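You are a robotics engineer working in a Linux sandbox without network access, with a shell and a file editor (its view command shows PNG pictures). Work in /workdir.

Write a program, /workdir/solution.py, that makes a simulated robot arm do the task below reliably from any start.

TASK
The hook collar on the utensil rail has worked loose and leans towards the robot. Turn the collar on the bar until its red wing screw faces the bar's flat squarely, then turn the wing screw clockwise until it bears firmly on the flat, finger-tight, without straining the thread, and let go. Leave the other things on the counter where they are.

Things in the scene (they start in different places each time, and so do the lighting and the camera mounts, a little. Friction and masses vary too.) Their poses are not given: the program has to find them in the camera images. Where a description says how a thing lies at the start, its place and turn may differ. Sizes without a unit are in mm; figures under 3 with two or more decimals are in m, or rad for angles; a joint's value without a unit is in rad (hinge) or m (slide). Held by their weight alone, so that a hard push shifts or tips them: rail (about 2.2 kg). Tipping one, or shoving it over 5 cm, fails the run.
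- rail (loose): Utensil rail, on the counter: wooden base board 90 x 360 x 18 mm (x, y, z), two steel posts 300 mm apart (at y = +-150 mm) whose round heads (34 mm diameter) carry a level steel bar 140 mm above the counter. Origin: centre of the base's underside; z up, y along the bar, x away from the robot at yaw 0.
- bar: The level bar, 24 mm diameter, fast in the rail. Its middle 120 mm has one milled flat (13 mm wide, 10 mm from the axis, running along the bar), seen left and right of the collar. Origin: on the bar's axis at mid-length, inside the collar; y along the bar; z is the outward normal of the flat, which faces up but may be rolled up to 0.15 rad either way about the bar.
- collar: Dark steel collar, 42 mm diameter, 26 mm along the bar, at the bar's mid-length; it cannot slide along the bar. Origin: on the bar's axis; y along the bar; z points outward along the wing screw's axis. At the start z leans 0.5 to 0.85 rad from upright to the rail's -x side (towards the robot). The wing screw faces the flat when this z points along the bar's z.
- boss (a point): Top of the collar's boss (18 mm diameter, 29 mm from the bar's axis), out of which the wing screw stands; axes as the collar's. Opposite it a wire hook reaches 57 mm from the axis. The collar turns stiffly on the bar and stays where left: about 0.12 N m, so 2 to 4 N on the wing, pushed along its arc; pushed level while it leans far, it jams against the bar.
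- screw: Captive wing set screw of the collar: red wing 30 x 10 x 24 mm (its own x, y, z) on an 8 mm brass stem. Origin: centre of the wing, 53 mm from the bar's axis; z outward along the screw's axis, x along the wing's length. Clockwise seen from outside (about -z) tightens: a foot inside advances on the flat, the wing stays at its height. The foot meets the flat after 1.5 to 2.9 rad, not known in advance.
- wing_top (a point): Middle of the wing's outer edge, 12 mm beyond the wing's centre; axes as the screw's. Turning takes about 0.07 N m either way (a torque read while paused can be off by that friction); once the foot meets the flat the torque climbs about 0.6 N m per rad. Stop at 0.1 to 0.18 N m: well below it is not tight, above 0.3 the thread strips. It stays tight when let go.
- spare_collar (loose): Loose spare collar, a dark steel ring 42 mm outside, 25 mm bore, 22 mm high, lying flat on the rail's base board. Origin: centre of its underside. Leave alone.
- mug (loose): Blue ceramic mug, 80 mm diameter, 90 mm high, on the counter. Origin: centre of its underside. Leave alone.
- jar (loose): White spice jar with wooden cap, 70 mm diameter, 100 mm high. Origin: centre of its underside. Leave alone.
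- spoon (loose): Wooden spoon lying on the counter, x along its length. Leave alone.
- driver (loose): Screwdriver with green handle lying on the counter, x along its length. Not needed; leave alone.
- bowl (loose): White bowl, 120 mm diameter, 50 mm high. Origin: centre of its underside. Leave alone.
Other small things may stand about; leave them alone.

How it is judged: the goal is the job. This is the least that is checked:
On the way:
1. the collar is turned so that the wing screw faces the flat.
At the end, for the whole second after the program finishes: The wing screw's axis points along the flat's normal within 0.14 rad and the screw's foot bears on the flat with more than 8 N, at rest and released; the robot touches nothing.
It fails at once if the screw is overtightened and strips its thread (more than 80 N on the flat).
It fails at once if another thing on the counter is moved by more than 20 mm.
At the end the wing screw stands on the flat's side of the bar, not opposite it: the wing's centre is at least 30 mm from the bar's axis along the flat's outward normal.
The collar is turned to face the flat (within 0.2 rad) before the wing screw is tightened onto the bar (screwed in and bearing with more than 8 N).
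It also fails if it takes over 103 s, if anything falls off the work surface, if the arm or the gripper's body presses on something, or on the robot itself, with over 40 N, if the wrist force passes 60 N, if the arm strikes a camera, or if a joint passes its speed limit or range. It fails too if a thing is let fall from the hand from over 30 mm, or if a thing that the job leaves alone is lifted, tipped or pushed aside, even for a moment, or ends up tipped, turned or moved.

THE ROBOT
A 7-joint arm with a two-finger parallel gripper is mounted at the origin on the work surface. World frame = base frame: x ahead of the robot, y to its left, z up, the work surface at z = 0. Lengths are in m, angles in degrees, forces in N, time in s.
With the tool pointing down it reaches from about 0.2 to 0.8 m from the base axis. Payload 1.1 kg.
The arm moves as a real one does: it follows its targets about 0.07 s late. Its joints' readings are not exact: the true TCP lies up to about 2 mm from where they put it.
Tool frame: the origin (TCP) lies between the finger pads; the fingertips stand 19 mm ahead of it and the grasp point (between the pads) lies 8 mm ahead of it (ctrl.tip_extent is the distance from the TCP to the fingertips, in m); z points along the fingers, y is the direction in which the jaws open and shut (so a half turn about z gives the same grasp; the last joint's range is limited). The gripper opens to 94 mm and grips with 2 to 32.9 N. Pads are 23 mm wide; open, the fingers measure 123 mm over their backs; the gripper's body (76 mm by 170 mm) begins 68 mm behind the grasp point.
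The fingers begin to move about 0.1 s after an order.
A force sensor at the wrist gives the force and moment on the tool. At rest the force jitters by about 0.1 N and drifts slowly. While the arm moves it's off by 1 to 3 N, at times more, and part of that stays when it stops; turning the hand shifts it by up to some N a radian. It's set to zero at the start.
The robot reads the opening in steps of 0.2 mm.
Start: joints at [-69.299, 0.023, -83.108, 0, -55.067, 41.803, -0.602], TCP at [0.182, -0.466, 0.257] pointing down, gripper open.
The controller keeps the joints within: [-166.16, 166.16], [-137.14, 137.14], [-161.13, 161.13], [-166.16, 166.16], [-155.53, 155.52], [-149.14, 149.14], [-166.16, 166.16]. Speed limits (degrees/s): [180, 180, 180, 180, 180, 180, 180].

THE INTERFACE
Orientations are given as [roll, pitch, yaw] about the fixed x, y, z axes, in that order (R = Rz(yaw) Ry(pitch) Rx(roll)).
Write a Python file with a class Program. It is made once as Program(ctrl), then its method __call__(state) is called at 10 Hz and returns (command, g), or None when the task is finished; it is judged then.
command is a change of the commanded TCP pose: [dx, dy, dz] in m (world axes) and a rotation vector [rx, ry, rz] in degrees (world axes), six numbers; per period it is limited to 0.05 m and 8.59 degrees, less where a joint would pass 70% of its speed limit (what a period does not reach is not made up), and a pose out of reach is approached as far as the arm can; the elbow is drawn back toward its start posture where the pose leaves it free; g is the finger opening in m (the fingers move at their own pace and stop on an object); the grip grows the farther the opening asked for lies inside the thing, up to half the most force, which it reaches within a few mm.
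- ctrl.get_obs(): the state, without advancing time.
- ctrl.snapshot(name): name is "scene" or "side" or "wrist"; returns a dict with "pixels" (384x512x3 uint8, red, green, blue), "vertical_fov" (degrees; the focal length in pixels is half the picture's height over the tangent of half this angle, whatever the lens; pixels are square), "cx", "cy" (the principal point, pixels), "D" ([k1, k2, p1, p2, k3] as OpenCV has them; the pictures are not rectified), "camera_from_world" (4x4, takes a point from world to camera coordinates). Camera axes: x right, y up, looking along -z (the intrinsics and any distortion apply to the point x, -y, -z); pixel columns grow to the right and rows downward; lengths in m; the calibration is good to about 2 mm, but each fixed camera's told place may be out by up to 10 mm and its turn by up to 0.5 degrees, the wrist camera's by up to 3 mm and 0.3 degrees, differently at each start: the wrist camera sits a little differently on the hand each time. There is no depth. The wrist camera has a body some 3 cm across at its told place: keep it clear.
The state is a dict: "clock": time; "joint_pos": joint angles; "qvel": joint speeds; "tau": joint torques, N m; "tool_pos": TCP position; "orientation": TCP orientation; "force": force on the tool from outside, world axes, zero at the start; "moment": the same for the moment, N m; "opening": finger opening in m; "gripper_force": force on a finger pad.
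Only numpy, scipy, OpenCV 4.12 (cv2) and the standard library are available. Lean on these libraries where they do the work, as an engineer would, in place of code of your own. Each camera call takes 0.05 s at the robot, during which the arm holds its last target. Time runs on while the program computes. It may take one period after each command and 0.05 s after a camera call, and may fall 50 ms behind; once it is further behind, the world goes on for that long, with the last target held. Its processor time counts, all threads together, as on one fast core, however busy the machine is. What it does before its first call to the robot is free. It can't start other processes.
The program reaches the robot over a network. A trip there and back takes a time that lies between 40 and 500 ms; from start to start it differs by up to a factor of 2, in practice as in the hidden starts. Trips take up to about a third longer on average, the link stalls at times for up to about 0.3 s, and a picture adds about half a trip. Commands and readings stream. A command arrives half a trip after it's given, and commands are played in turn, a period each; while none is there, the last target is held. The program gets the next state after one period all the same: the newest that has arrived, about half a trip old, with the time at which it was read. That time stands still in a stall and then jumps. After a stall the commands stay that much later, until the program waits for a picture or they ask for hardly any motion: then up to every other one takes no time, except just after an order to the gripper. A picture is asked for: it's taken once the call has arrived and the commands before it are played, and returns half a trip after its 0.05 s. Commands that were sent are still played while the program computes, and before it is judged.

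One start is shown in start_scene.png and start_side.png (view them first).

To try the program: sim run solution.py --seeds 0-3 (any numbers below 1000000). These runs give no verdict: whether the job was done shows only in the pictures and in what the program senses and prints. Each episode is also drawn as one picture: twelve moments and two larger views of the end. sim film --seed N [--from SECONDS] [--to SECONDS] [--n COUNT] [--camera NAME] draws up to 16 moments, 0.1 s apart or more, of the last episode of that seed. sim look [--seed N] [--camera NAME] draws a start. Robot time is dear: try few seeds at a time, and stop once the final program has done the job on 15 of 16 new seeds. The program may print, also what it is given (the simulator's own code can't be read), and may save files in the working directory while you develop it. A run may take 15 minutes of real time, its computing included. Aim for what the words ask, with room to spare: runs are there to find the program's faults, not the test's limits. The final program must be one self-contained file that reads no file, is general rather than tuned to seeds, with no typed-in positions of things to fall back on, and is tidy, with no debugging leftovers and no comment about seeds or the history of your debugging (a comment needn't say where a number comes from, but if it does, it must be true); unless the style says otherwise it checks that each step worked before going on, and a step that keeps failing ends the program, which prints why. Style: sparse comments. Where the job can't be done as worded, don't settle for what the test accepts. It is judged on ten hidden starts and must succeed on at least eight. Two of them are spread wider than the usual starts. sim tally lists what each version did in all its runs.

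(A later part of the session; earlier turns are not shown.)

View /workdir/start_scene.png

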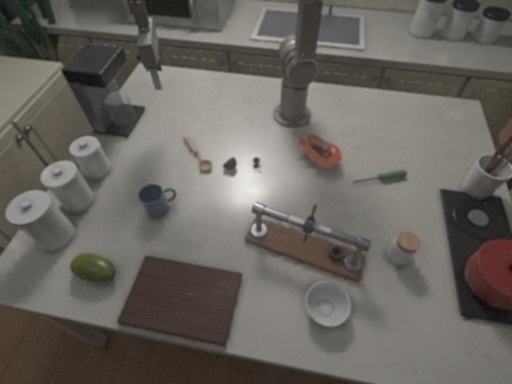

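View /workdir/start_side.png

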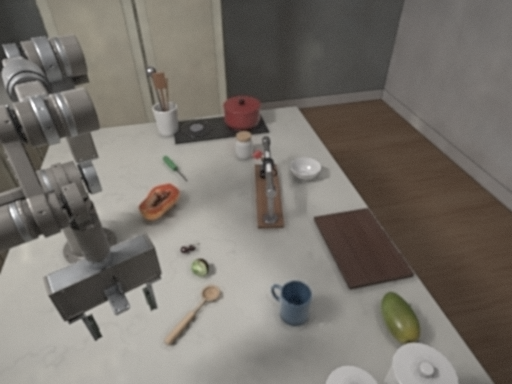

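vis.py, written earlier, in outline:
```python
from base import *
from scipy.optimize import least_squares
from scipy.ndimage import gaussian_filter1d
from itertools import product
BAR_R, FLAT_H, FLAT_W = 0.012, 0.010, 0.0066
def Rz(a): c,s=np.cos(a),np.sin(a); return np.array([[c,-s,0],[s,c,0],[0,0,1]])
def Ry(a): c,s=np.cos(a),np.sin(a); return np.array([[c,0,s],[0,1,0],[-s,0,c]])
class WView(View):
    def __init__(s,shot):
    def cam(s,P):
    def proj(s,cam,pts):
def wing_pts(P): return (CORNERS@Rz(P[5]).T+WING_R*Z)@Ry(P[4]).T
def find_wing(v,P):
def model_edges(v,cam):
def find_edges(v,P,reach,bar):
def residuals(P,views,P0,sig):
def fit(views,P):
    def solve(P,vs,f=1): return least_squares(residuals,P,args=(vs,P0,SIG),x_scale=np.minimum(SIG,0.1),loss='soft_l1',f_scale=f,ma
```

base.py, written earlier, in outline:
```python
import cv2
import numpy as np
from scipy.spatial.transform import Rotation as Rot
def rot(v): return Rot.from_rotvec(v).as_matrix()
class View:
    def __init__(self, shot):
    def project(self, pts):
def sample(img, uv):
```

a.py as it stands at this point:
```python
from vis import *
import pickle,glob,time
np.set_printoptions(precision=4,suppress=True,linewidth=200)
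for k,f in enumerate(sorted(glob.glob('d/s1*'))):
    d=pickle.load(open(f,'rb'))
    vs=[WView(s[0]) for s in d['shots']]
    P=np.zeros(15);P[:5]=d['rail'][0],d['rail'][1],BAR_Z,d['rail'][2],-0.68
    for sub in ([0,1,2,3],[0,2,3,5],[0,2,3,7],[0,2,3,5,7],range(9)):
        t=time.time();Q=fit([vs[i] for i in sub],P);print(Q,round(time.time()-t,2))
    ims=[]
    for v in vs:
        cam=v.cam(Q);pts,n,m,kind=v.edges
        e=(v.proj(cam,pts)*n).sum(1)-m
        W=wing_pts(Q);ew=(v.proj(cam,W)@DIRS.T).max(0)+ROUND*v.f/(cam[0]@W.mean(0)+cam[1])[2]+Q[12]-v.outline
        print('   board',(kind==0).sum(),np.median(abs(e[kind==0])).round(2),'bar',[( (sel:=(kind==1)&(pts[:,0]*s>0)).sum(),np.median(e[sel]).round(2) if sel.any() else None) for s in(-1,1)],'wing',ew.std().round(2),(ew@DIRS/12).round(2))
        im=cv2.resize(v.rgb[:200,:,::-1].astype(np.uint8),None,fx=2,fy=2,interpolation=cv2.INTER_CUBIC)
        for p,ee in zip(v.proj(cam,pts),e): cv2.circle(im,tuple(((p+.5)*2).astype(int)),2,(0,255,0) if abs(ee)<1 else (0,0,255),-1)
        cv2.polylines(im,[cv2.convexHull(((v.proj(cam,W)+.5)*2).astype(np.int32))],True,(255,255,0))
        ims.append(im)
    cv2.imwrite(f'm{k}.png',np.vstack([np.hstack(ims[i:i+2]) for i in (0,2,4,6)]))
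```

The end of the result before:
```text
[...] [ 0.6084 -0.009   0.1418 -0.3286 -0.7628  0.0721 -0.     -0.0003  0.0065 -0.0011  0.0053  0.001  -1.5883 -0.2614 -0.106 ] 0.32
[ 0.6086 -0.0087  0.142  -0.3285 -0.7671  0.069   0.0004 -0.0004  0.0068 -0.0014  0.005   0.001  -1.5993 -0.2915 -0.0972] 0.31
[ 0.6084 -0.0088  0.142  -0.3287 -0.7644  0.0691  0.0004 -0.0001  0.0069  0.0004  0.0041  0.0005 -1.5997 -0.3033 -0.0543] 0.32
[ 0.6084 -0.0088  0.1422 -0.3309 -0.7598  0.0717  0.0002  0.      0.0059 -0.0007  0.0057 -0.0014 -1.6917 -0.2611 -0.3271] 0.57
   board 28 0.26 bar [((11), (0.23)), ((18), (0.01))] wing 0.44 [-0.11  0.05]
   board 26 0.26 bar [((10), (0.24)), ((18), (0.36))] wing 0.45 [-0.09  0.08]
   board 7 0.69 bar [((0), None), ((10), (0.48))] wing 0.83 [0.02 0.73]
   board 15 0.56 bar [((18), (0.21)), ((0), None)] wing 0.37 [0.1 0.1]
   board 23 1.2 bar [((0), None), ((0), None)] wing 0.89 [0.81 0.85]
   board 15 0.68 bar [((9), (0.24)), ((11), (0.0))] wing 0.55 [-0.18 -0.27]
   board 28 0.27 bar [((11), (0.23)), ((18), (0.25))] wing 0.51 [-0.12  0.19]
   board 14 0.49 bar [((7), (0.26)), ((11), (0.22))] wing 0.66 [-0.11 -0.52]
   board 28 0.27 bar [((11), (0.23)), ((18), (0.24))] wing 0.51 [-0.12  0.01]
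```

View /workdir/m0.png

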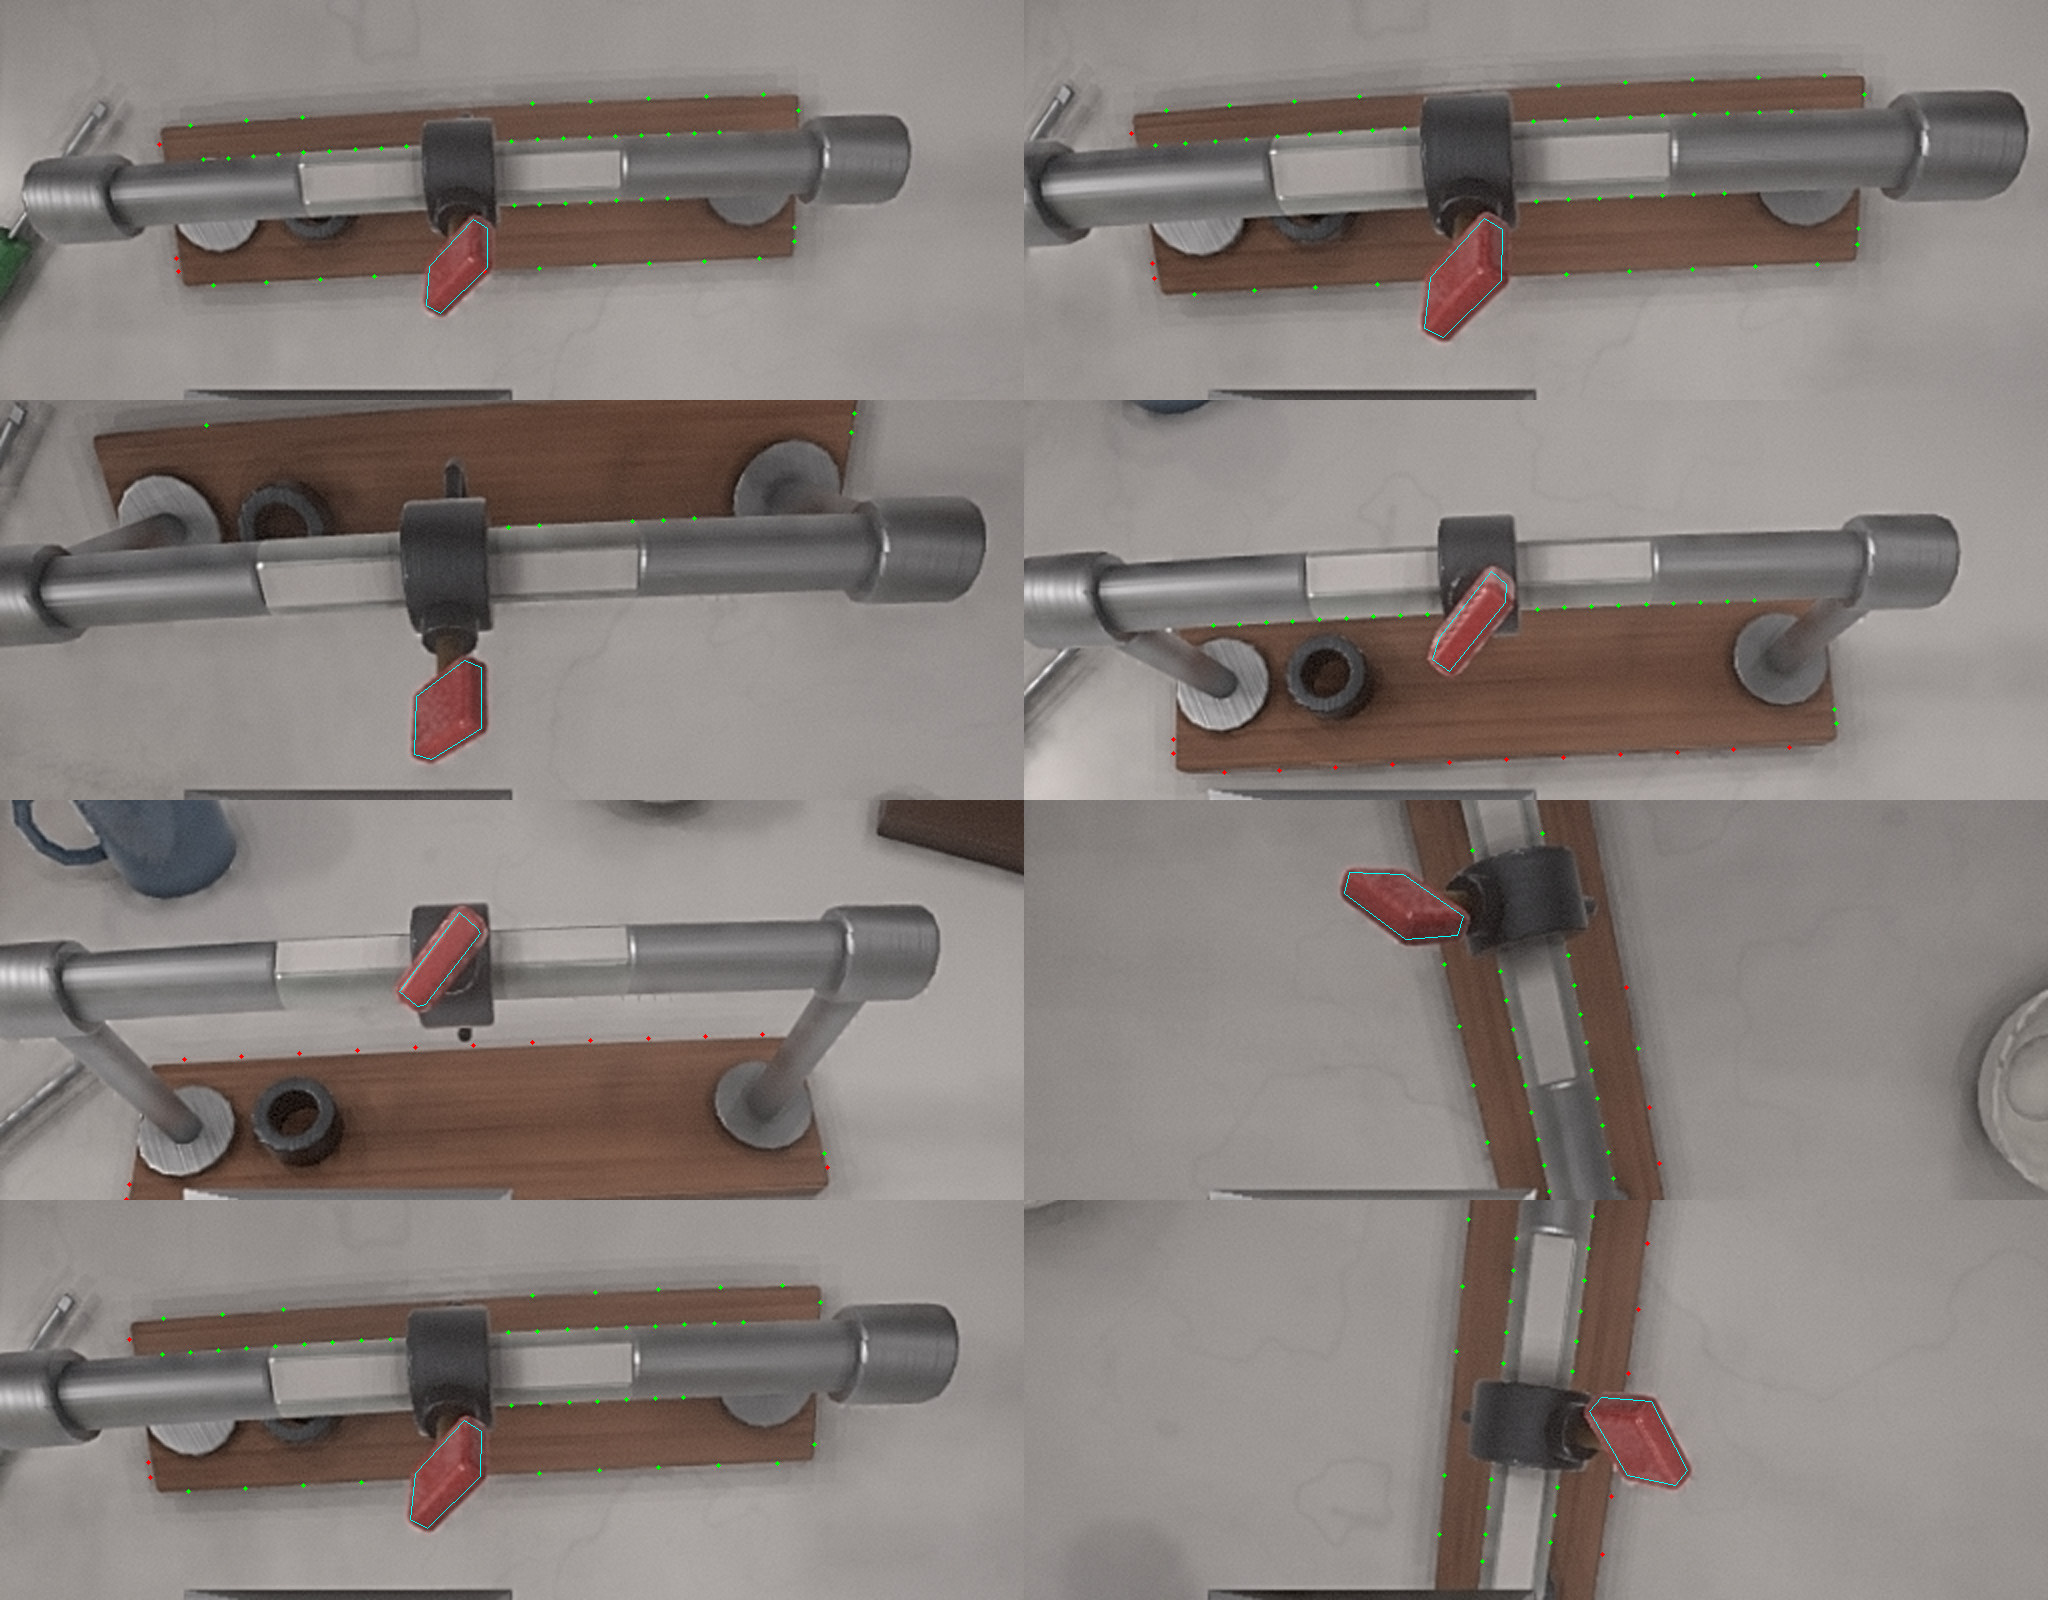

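```bash
cd /workdir; cat > b.py <<'E'
from vis import *
import pickle,glob,time
rows=[]
for k,f in enumerate(sorted(glob.glob('d/s1*'))):
    d=pickle.load(open(f,'rb'))
    r1=[];r2=[]
    for i in (1,2,3,4,5):
        v=WView(d['shots'][i][0])
        red=cv2.GaussianBlur(v.red,(0,0),4)[:190]; y,x=np.unravel_index(red.argmax(),red.shape); y=max(y,40)
        sl=np.s_[y-38:y+38,x-38:x+38]
        r1.append(cv2.resize(v.rgb[sl][...,::-1].astype(np.uint8),None,fx=4,fy=4,interpolation=cv2.INTER_NEAREST))
        r2.append(cv2.applyColorMap(cv2.resize(np.clip((cv2.GaussianBlur(v.red,(0,0),.7)[sl]+20)*1.8,0,255).astype(np.uint8),None,fx=4,fy=4,interpolation=cv2.INTER_NEAREST),cv2.COLORMAP_TURBO))
    rows+= [np.hstack(r1),np.hstack(r2)]
cv2.imwrite('m.png',np.vstack(rows))
E
python3 b.py
```

View /workdir/m.png

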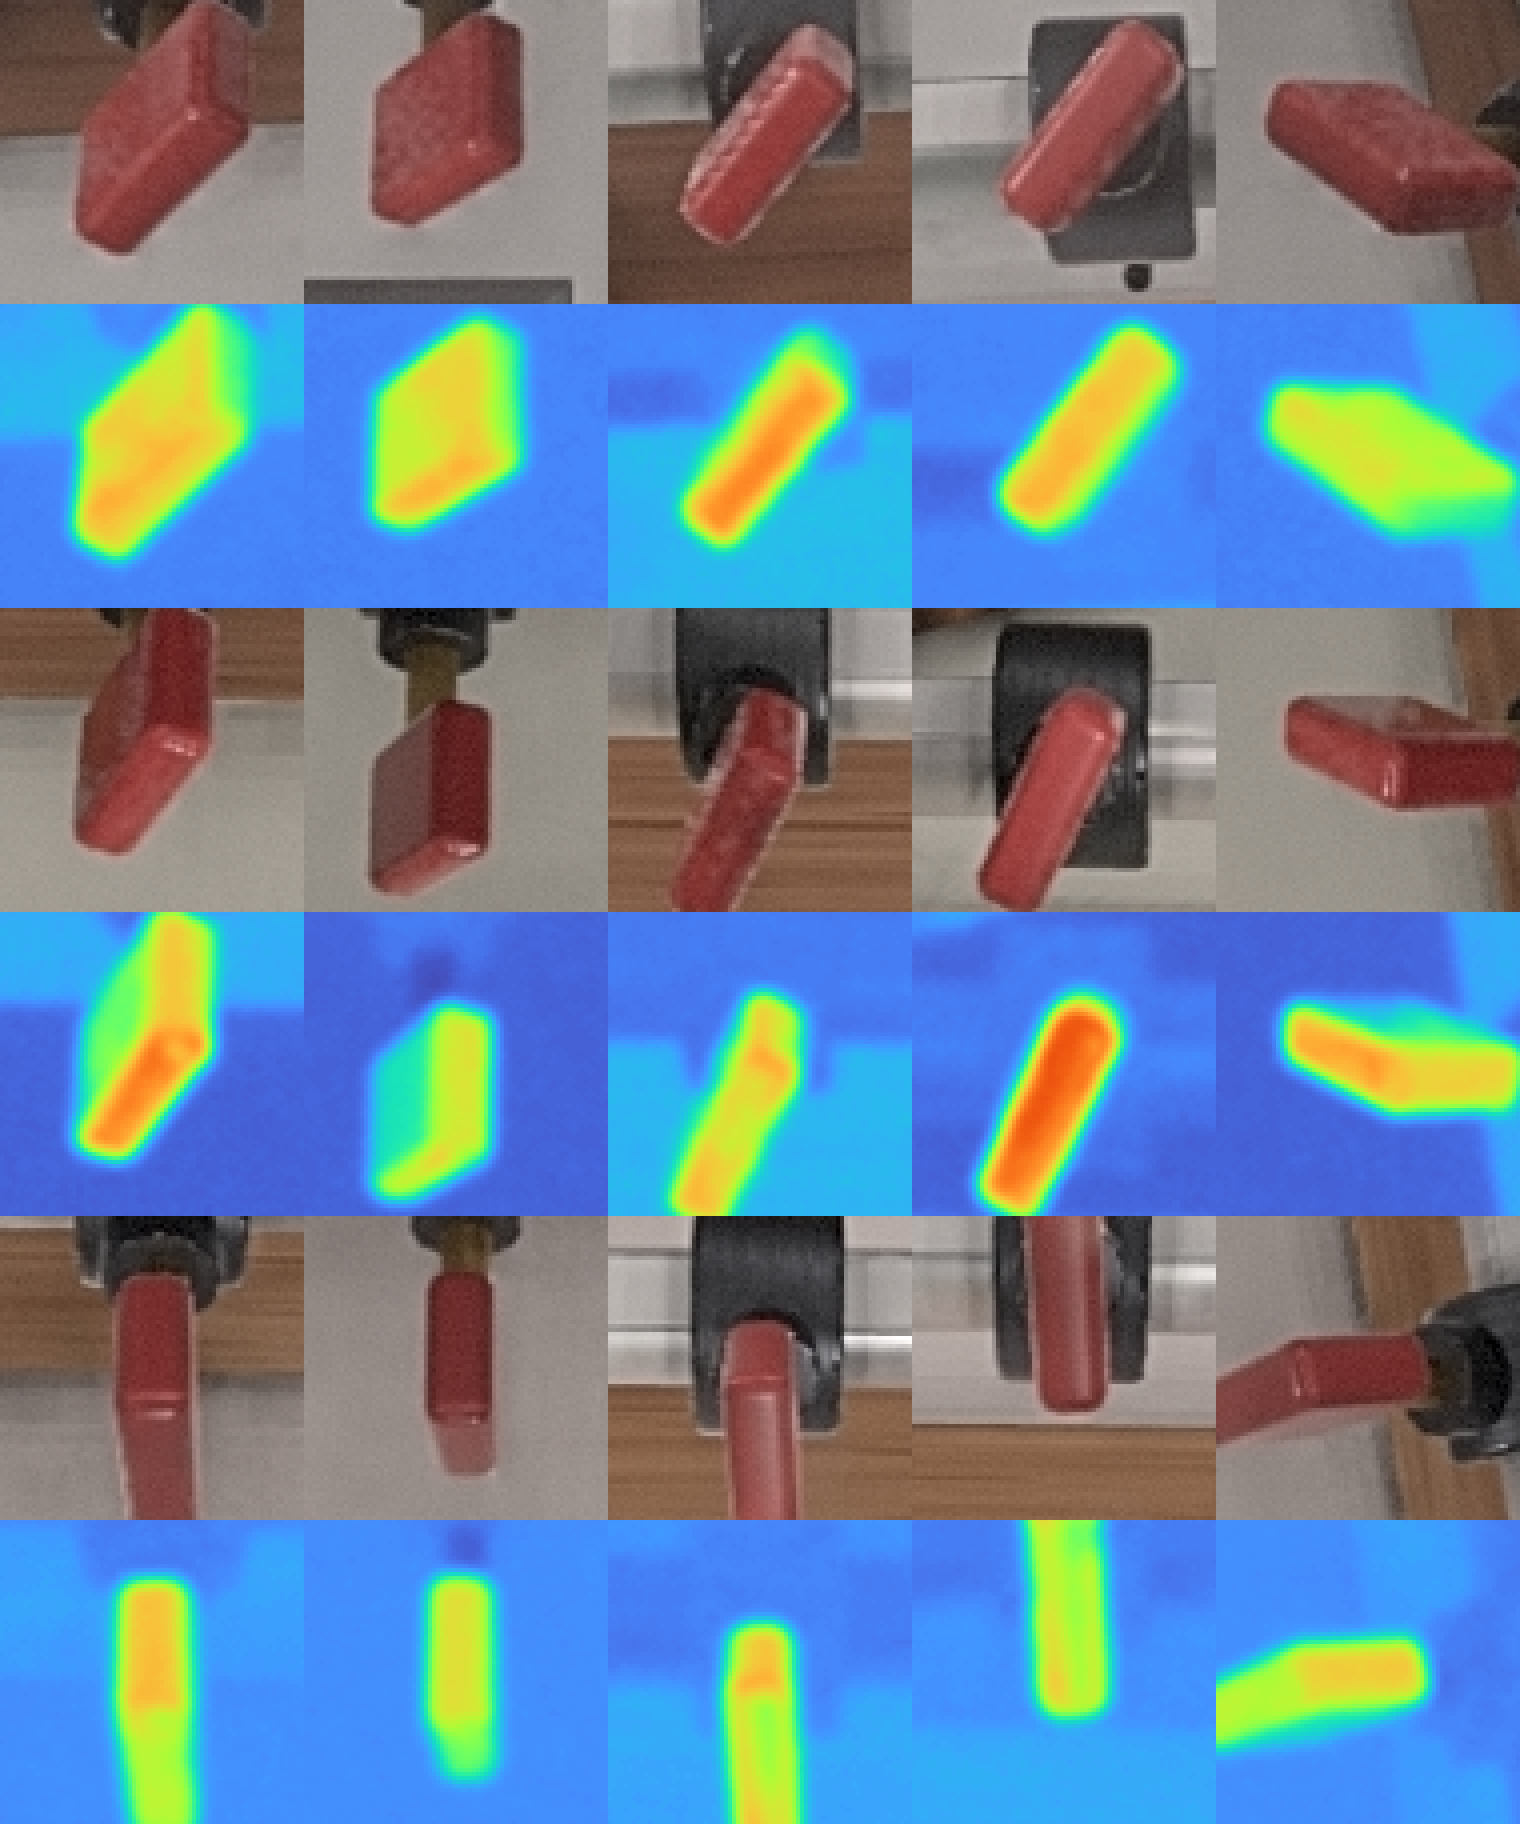

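```bash
cd /workdir; cat > vis2.py <<'E'
from base import *
from scipy.optimize import least_squares
from scipy.ndimage import gaussian_filter1d
from itertools import product

BAR_R, FLAT_H, FLAT_W = 0.012, 0.010, 0.0066
WING_R=0.053
WING_HALF=np.array([0.015,0.005,0.012]); ROUND=0.002
BOARD=np.array([0.045,0.18,0.018])
CORNERS=np.array(list(product((-1,1),repeat=3)))*(WING_HALF-ROUND)
ang=np.linspace(0,2*np.pi,24,endpoint=False)
DIRS=np.c_[np.cos(ang),np.sin(ang)]
def Rz(a): c,s=np.cos(a),np.sin(a); return np.array([[c,-s,0],[s,c,0],[0,0,1]])
def Ry(a): c,s=np.cos(a),np.sin(a); return np.array([[c,0,s],[0,1,0],[-s,0,c]])
def rod(v): return cv2.Rodrigues(np.array(v,float))[0]
class WView(View):
    def __init__(s,shot):
        super().__init__(shot)
        r,g,b=s.rgb.transpose(2,0,1)
        s.warm=r-b; s.red=r-2*g+b; s.grey=0.3*r+0.59*g+0.11*b
    def cam(s,P):
        dR=rod(P[9:12])
        return dR@s.R@Rz(P[3])@rod([P[15],P[16],0]), dR@(s.R@P[:3]+s.t)+P[6:9], s.f*(1+P[17])
    def proj(s,cam,pts):
        p=pts@cam[0].T+cam[1]
        xy = p[..., :2] / p[..., 2:]
        r2 = (xy**2).sum(-1, keepdims=True)
        return xy*(1+s.D[0]*r2)*cam[2]+s.c

def wing_frame(P,pts): return (pts@Rz(P[5]).T+WING_R*Z)@Ry(P[4]).T

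def find_wing(v,P):
    cam=v.cam(P); uv=v.proj(cam,wing_frame(P,CORNERS)).mean(0)
    red=cv2.GaussianBlur(v.red,(0,0),0.8); grey=cv2.GaussianBlur(v.grey,(0,0),0.8)
    n,lab,st,cen=cv2.connectedComponentsWithStats((red>0.45*grey+12).astype(np.uint8))
    ok=[i for i in range(1,n) if st[i,4]>120 and np.linalg.norm(cen[i]-uv)<60]
    if not ok: return None
    i=min(ok,key=lambda i:np.linalg.norm(cen[i]-uv))
    level=np.median(red[lab==i])
    n,lab2=cv2.connectedComponents((red>0.45*level).astype(np.uint8))
    j=np.bincount(lab2[lab==i]).argmax()
    c=np.argwhere(lab2==j)[:,::-1]
    return (c@DIRS.T).max(0)+0.5

def profiles(img,uv,n,d,half):
    t=n[:,::-1]*[1,-1]; w=np.arange(-half,half+1.)
    g=uv[:,None,None]+n[:,None,None]*d[None,:,None,None]+t[:,None,None]*w[None,None,:,None]
    return sample(img,g.reshape(len(uv),-1,2)).reshape(g.shape[:3]).mean(2), ((g>0)&(g<[511,383])).all((1,2,3))

def wing_edges(v,P,reach):
    cam=v.cam(P); W=wing_frame(P,CORNERS); uv=v.proj(cam,W)
    hull=cv2.convexHull(uv.astype(np.float32),returnPoints=False)[:,0]
    pts,ns=[],[]
    for a,b in zip(hull,np.roll(hull,1)):
        e=uv[b]-uv[a];L=np.linalg.norm(e)
        if L<5: continue
        n=e[::-1]*[1,-1]/L; n*=np.sign(n@(uv[a]-uv.mean(0)))
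        k=max(int(L/6),1)
        for s in (np.arange(k)+.5)/k:
            pts.append(CORNERS[a]+s*(CORNERS[b]-CORNERS[a]));ns.append(n)
    pts,n=np.array(pts),np.array(ns)
    uv=v.proj(cam,wing_frame(P,pts))
    rad=ROUND*v.f/(cam[0]@W.mean(0)+cam[1])[2]
    d=np.arange(-reach-2,reach+2.01,0.125)+rad+P[12]
    g,inside=profiles(v.grey,uv,n,d,3); r,_=profiles(v.red,uv,n,d,3)
    sc=(abs(gaussian_filter1d(g,4,axis=1,order=1))-1.5*gaussian_filter1d(r,4,axis=1,order=1))[:,16:-16]*8
    i=sc.argmax(1); ok=inside&(i>0)&(i<sc.shape[1]-1)&(sc.max(1)>6)
    return pts[ok],n[ok],((uv*n).sum(1)+d[16:-16][i]-rad)[ok]

def model_edges(v,cam):
    eye=-cam[0].T@cam[1]
    pts,along,out,kind=[],[],[],[]
    for s in(-1,1):
        z=BOARD[2]-BAR_Z if s*eye[0]<BOARD[0] else -BAR_Z
        for y in np.linspace(-0.16,0.16,11):
            pts.append([s*BOARD[0],y,z]);along.append(Y);out.append(s*X);kind.append(0)
        z=BOARD[2]-BAR_Z if s*eye[1]<BOARD[1] else -BAR_Z
        for x in(-0.036,-0.028,0.028,0.036):
            pts.append([x,s*BOARD[1],z]);along.append(X);out.append(s*Y);kind.append(0)
        a=np.arctan2(eye[0],eye[2])+s*np.arccos(BAR_R/np.hypot(eye[0],eye[2]))
        n=np.array([np.sin(a),0,np.cos(a)])
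        for y in np.r_[-0.1:-0.019:0.01,0.02:0.101:0.01]:
            pts.append(BAR_R*n+y*Y);along.append(Y);out.append(-n);kind.append(1)
    return map(np.array,(pts,along,out,kind))

def find_edges(v,P,reach,bar):
    cam=v.cam(P)
    pts,along,out,kind=model_edges(v,cam)
    uv=v.proj(cam,pts)
    t=v.proj(cam,pts+along*1e-3)-uv; t/=np.linalg.norm(t,axis=1,keepdims=True)
    n=t[:,::-1]*[1,-1]; n*=np.sign(((v.proj(cam,pts+out*1e-3)-uv)*n).sum(1))[:,None]
    d=np.arange(-reach-2,reach+2.01,0.125)
    prof,inside=profiles(v.warm,uv,n,d,3)
    fall=-gaussian_filter1d(prof,8,axis=1,order=1)[:,16:-16]*8
    i=fall.argmax(1); pk=fall.max(1)
    ok=inside&(pk>3.5)&(i>0)&(i<fall.shape[1]-1)&((kind==0)|bar)
    off=d[16:-16][i]
    return pts[ok],n[ok],((uv*n).sum(1)+off)[ok],kind[ok]

def residuals(P,views,P0,sig):
    r=[(P-P0)/sig]
    W=wing_frame(P,CORNERS)
    for v in views:
        cam=v.cam(P)
        pts,n,m,kind=v.edges
        r.append(((v.proj(cam,pts)*n).sum(1)-m+np.where(kind,P[13],P[14]))/np.where(kind,0.5,1.0))
        if v.wing is not None:
            pts,n,m=v.wing
            r.append(((v.proj(cam,wing_frame(P,pts))*n).sum(1)-m+P[12])/0.5)
        elif v.outline is not None:
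            depth=(cam[0]@W.mean(0)+cam[1])[2]
            r.append(((v.proj(cam,W)@DIRS.T).max(0)+ROUND*v.f/depth-1-v.outline)/1.0)
    return np.concatenate(r)
SIG=np.array([.05,.05,.002,.2,1,10,.002,.002,.002,.003,.003,.003,.5,.3,.5,.003,.003,.003])
def fit(views,P):
    P=P.copy();P0=P.copy();P0[2]=BAR_Z;P0[6:]=0
    def solve(P,vs,f=1): return least_squares(residuals,P,args=(vs,P0,SIG),x_scale=np.minimum(SIG,0.1),loss='soft_l1',f_scale=f,max_nfev=12,ftol=1e-3).x
    for v in views: v.outline=None; v.wing=None; v.edges=find_edges(v,P,20,False)
    P=solve(P,views[:1],2)
    for v in views: v.outline=find_wing(v,P); v.edges=find_edges(v,P,8,False)
    def cost(lean,spin):
        Q=P.copy();Q[4:6]=lean,spin;W=wing_frame(Q,CORNERS);c=0
        for v in views:
            if v.outline is not None:
                e=(v.proj(v.cam(Q),W)@DIRS.T).max(0)-v.outline
                c+=np.var(e[:12]+e[12:])
        return c
    P[5]=min(np.radians(np.arange(-90,90,10)),key=lambda s:cost(P[4],s))
    P=solve(P,views)
    for v in views: v.edges=find_edges(v,P,5,True)
    P=solve(P,views)
    for reach in(3,2):
        for v in views: v.edges=find_edges(v,P,3,True); v.wing=wing_edges(v,P,reach)
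        P=solve(P,views)
    return P

def flat_profile(v,P,s,ys):
    cam=v.cam(P); eye=-cam[0].T@cam[1]; a=np.arctan2(eye[0],eye[2])
    g=s[None,:,None]*np.array([np.cos(a),0,-np.sin(a)])+ys[:,None,None]*Y
    return sample(v.grey,v.proj(cam,g)),a,np.hypot(eye[0],eye[2])
E
cat > a.py <<'E'
from vis2 import *
import vis2
import pickle,glob,time
np.set_printoptions(precision=4,suppress=True,linewidth=200)
allp=[]
for k,f in enumerate(sorted(glob.glob('d/s1*'))):
    d=pickle.load(open(f,'rb'))
    vs=[WView(s[0]) for s in d['shots']]
    P=np.zeros(18);P[:5]=d['rail'][0],d['rail'][1],BAR_Z,d['rail'][2],-0.68
    for sub in ([0,1,2,3],[0,2,3,5],[0,2,3,7],[0,2,3,5,7],range(9)):
        t=time.time();Q=fit([vs[i] for i in sub],P);print(Q,round(time.time()-t,2))
    col=[]
    for v in vs:
        cam=v.cam(Q);pts,n,m,kind=v.edges
        e=(v.proj(cam,pts)*n).sum(1)-m
        wp,wn,wm=v.wing;ew=(v.proj(cam,wing_frame(Q,wp))*wn).sum(1)-wm+Q[12]
        print('   board',(kind==0).sum(),np.median(abs(e[kind==0])).round(2),'bar',[( (sel:=(kind==1)&(pts[:,0]*s>0)).sum(),np.median(e[sel]).round(2) if sel.any() else None) for s in(-1,1)],'wing',len(ew),ew.std().round(2),np.linalg.lstsq(wn,ew)[0].round(2))
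        s=np.arange(-0.016,0.016,0.0001)
        im,a,dist=flat_profile(v,Q,s,np.arange(-0.07,0.07,0.001))
        im=cv2.cvtColor(im.astype(np.uint8),cv2.COLOR_GRAY2BGR)
        pr=np.r_[im[15:50],im[90:125]][...,0].mean(0)
        cv2.polylines(im,[np.c_[np.arange(len(s)),140-pr*0.55].astype(np.int32)],False,(0,0,255))
        for x in(40,160,280): im[:8,x]=(0,255,0)
        col.append(im)
    allp.append(np.vstack(col))
cv2.imwrite('m.png',np.hstack(allp))
E
python3 a.py | sed 's/np.int64//g;s/np.float64//g'
```

View /workdir/m.png

```text
[ 0.4404  0.1353  0.1409  0.3607 -0.6448 -0.7186 -0.     -0.0005  0.0008 -0.001   0.002  -0.0002 -0.8729 -0.3539 -0.4999 -0.0007 -0.0017 -0.0046] 0.58
[ 0.4419  0.1332  0.1408  0.3609 -0.6427 -0.7246 -0.0019  0.0005  0.0012 -0.0001  0.0001 -0.     -0.8454 -0.3158 -0.543  -0.002  -0.0008 -0.0039] 0.55
[ 0.4421  0.1335  0.141   0.3609 -0.6435 -0.7212 -0.002   0.0004  0.0011 -0.0012  0.0009 -0.     -0.7741 -0.3526 -0.4807 -0.0017 -0.0029 -0.005 ] 0.46
[ 0.442   0.1333  0.1408  0.3605 -0.6436 -0.7239 -0.0018  0.0007  0.0011  0.0002 -0.0005 -0.0005 -0.8277 -0.32   -0.5239 -0.0027 -0.0009 -0.0042] 0.57
[ 0.442   0.1333  0.1407  0.3608 -0.6438 -0.7193 -0.0017  0.0008  0.0005 -0.0002 -0.0008 -0.0006 -0.9044 -0.2901 -0.6624 -0.003  -0.0002 -0.0049] 1.07
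   board 29 0.51 bar [((12), (0.37)), ((18), (0.24))] wing 18 0.44 [-0.36  0.12]
   board 24 0.63 bar [((10), (0.12)), ((18), (0.36))] wing 22 0.28 [0.06 0.07]
   board 8 0.6 bar [((0), None), ((10), (0.42))] wing 19 0.21 [-0.01 -0.1 ]
   board 16 1.07 bar [((18), (0.25)), ((0), None)] wing 15 0.59 [0.27 0.05]
   board 20 1.87 bar [((0), None), ((0), None)] wing 17 0.91 [-0.11  0.02]
   board 15 0.61 bar [((11), (0.36)), ((10), (0.07))] wing 22 0.27 [-0.02  0.02]
   board 26 0.58 bar [((11), (0.37)), ((18), (0.3))] wing 20 0.24 [-0.08  0.01]
   board 16 0.56 bar [((12), (0.25)), ((10), (0.24))] wing 22 0.36 [-0.05 -0.24]
   board 26 0.58 bar [((11), (0.24)), ((18), (0.3))] wing 20 0.24 [-0.13  0.04]
[ 0.5626 -0.0963  0.1419 -0.3845 -0.8161 -0.4542 -0.0001 -0.0008  0.0007 -0.0003 -0.0005 -0.0001 -1.0757 -0.1798 -0.5966 -0.0004  0.     -0.0059] 0.58
[ 0.5645 -0.0961  0.1419 -0.3843 -0.8141 -0.4629  0.0011  0.0008  0.0013 -0.0005 -0.002  -0.0001 -1.0958 -0.1336 -0.6439 -0.0014  0.0007 -0.0047] 0.49
[ 0.5649 -0.0956  0.1421 -0.3845 -0.8151 -0.4518  0.0013  0.0004  0.0013 -0.0024 -0.0007 -0.0003 -1.0146 -0.1699 -0.5749 -0.0003 -0.0023 -0.0053] 0.46
[ 0.5645 -0.0958  0.1419 -0.3848 -0.8144 -0.4581  0.0013  0.0012  0.0021  0.0015 -0.002  -0.0006 -1.032  -0.1312 -0.6282 -0.0017  0.0017 -0.0027] 0.52
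[ 0.5645 -0.0958  0.142  -0.3832 -0.8166 -0.454   0.0013  0.0011  0.0016  0.0011 -0.0022  0.0009 -1.0325 -0.154  -0.6458 -0.0018  0.002  -0.0049] 0.97
   board 27 0.5 bar [((13), (0.25)), ((18), (0.13))] wing 16 0.31 [-0.01 -0.11]
   board 26 0.62 bar [((11), (0.01)), ((18), (0.2))] wing 20 0.35 [ 0.07 -0.01]
   board 4 1.08 bar [((0), None), ((9), (0.49))] wing 17 0.31 [-0.13  0.07]
   board 16 0.83 bar [((17), (0.11)), ((0), None)] wing 16 0.64 [0.21 0.57]
   board 26 1.22 bar [((0), None), ((0), None)] wing 13 0.53 [-0.18  0.04]
   board 14 0.56 bar [((10), (0.14)), ((11), (-0.12))] wing 17 0.55 [-0.18 -0.31]
   board 26 0.49 bar [((12), (0.13)), ((18), (0.26))] wing 18 0.37 [ 0.07 -0.07]
   board 10 0.44 bar [((10), (0.23)), ((9), (-0.08))] wing 18 0.51 [-0.3  -0.54]
   board 26 0.5 bar [((12), (0.14)), ((18), (0.2))] wing 18 0.34 [-0.03 -0.13]
[ 0.6065 -0.0087  0.1418 -0.328  -0.7487  0.0586 -0.0001 -0.0007  0.0019  0.0004  0.0037  0.0009 -1.0848 -0.1251 -0.603  -0.0025 -0.0014 -0.0054] 0.5
[ 0.6087 -0.0094  0.1419 -0.3294 -0.7441  0.0711  0.0003  0.0012  0.0025 -0.0003  0.0029 -0.0004 -1.1073 -0.0849 -0.5607 -0.0034 -0.0017 -0.0056] 0.5
[ 0.6086 -0.0086  0.1419 -0.3285 -0.7505  0.0599  0.0005  0.0007  0.0027 -0.001   0.0042  0.0008 -0.9401 -0.098  -0.5181 -0.002  -0.0026 -0.0049] 0.49
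[ 0.6084 -0.0089  0.1418 -0.3287 -0.7531  0.0606  0.0004  0.0013  0.004   0.002   0.0039  0.0004 -0.9235 -0.1102 -0.4906 -0.0022  0.0003 -0.0016] 0.53
[ 0.6084 -0.0089  0.1418 -0.3246 -0.7519  0.056   0.0003  0.0011  0.0037  0.0013  0.003   0.0042 -0.9953 -0.1414 -0.55   -0.0022  0.0006 -0.0026] 0.85
   board 28 0.39 bar [((13), (0.13)), ((18), (0.0))] wing 16 0.61 [-0.18 -0.  ]
   board 28 0.5 bar [((11), (0.13)), ((18), (0.26))] wing 20 0.61 [0.03 0.29]
   board 7 0.54 bar [((0), None), ((11), (0.37))] wing 15 0.44 [-0.01 -0.07]
   board 15 0.9 bar [((18), (-0.03)), ((0), None)] wing 18 0.89 [ 0.3  -0.35]
   board 21 1.12 bar [((0), None), ((0), None)] wing 10 0.77 [-0.16 -0.26]
   board 16 0.36 bar [((9), (0.26)), ((11), (-0.01))] wing 16 0.82 [-0.27 -0.34]
   board 28 0.49 bar [((12), (0.14)), ((18), (0.24))] wing 18 0.67 [-0.04  0.17]
   board 15 0.41 bar [((8), (0.36)), ((11), (-0.11))] wing 18 0.27 [-0.3  -0.19]
   board 28 0.5 bar [((11), (0.13)), ((18), (0.12))] wing 18 0.61 [-0.08  0.27]
```

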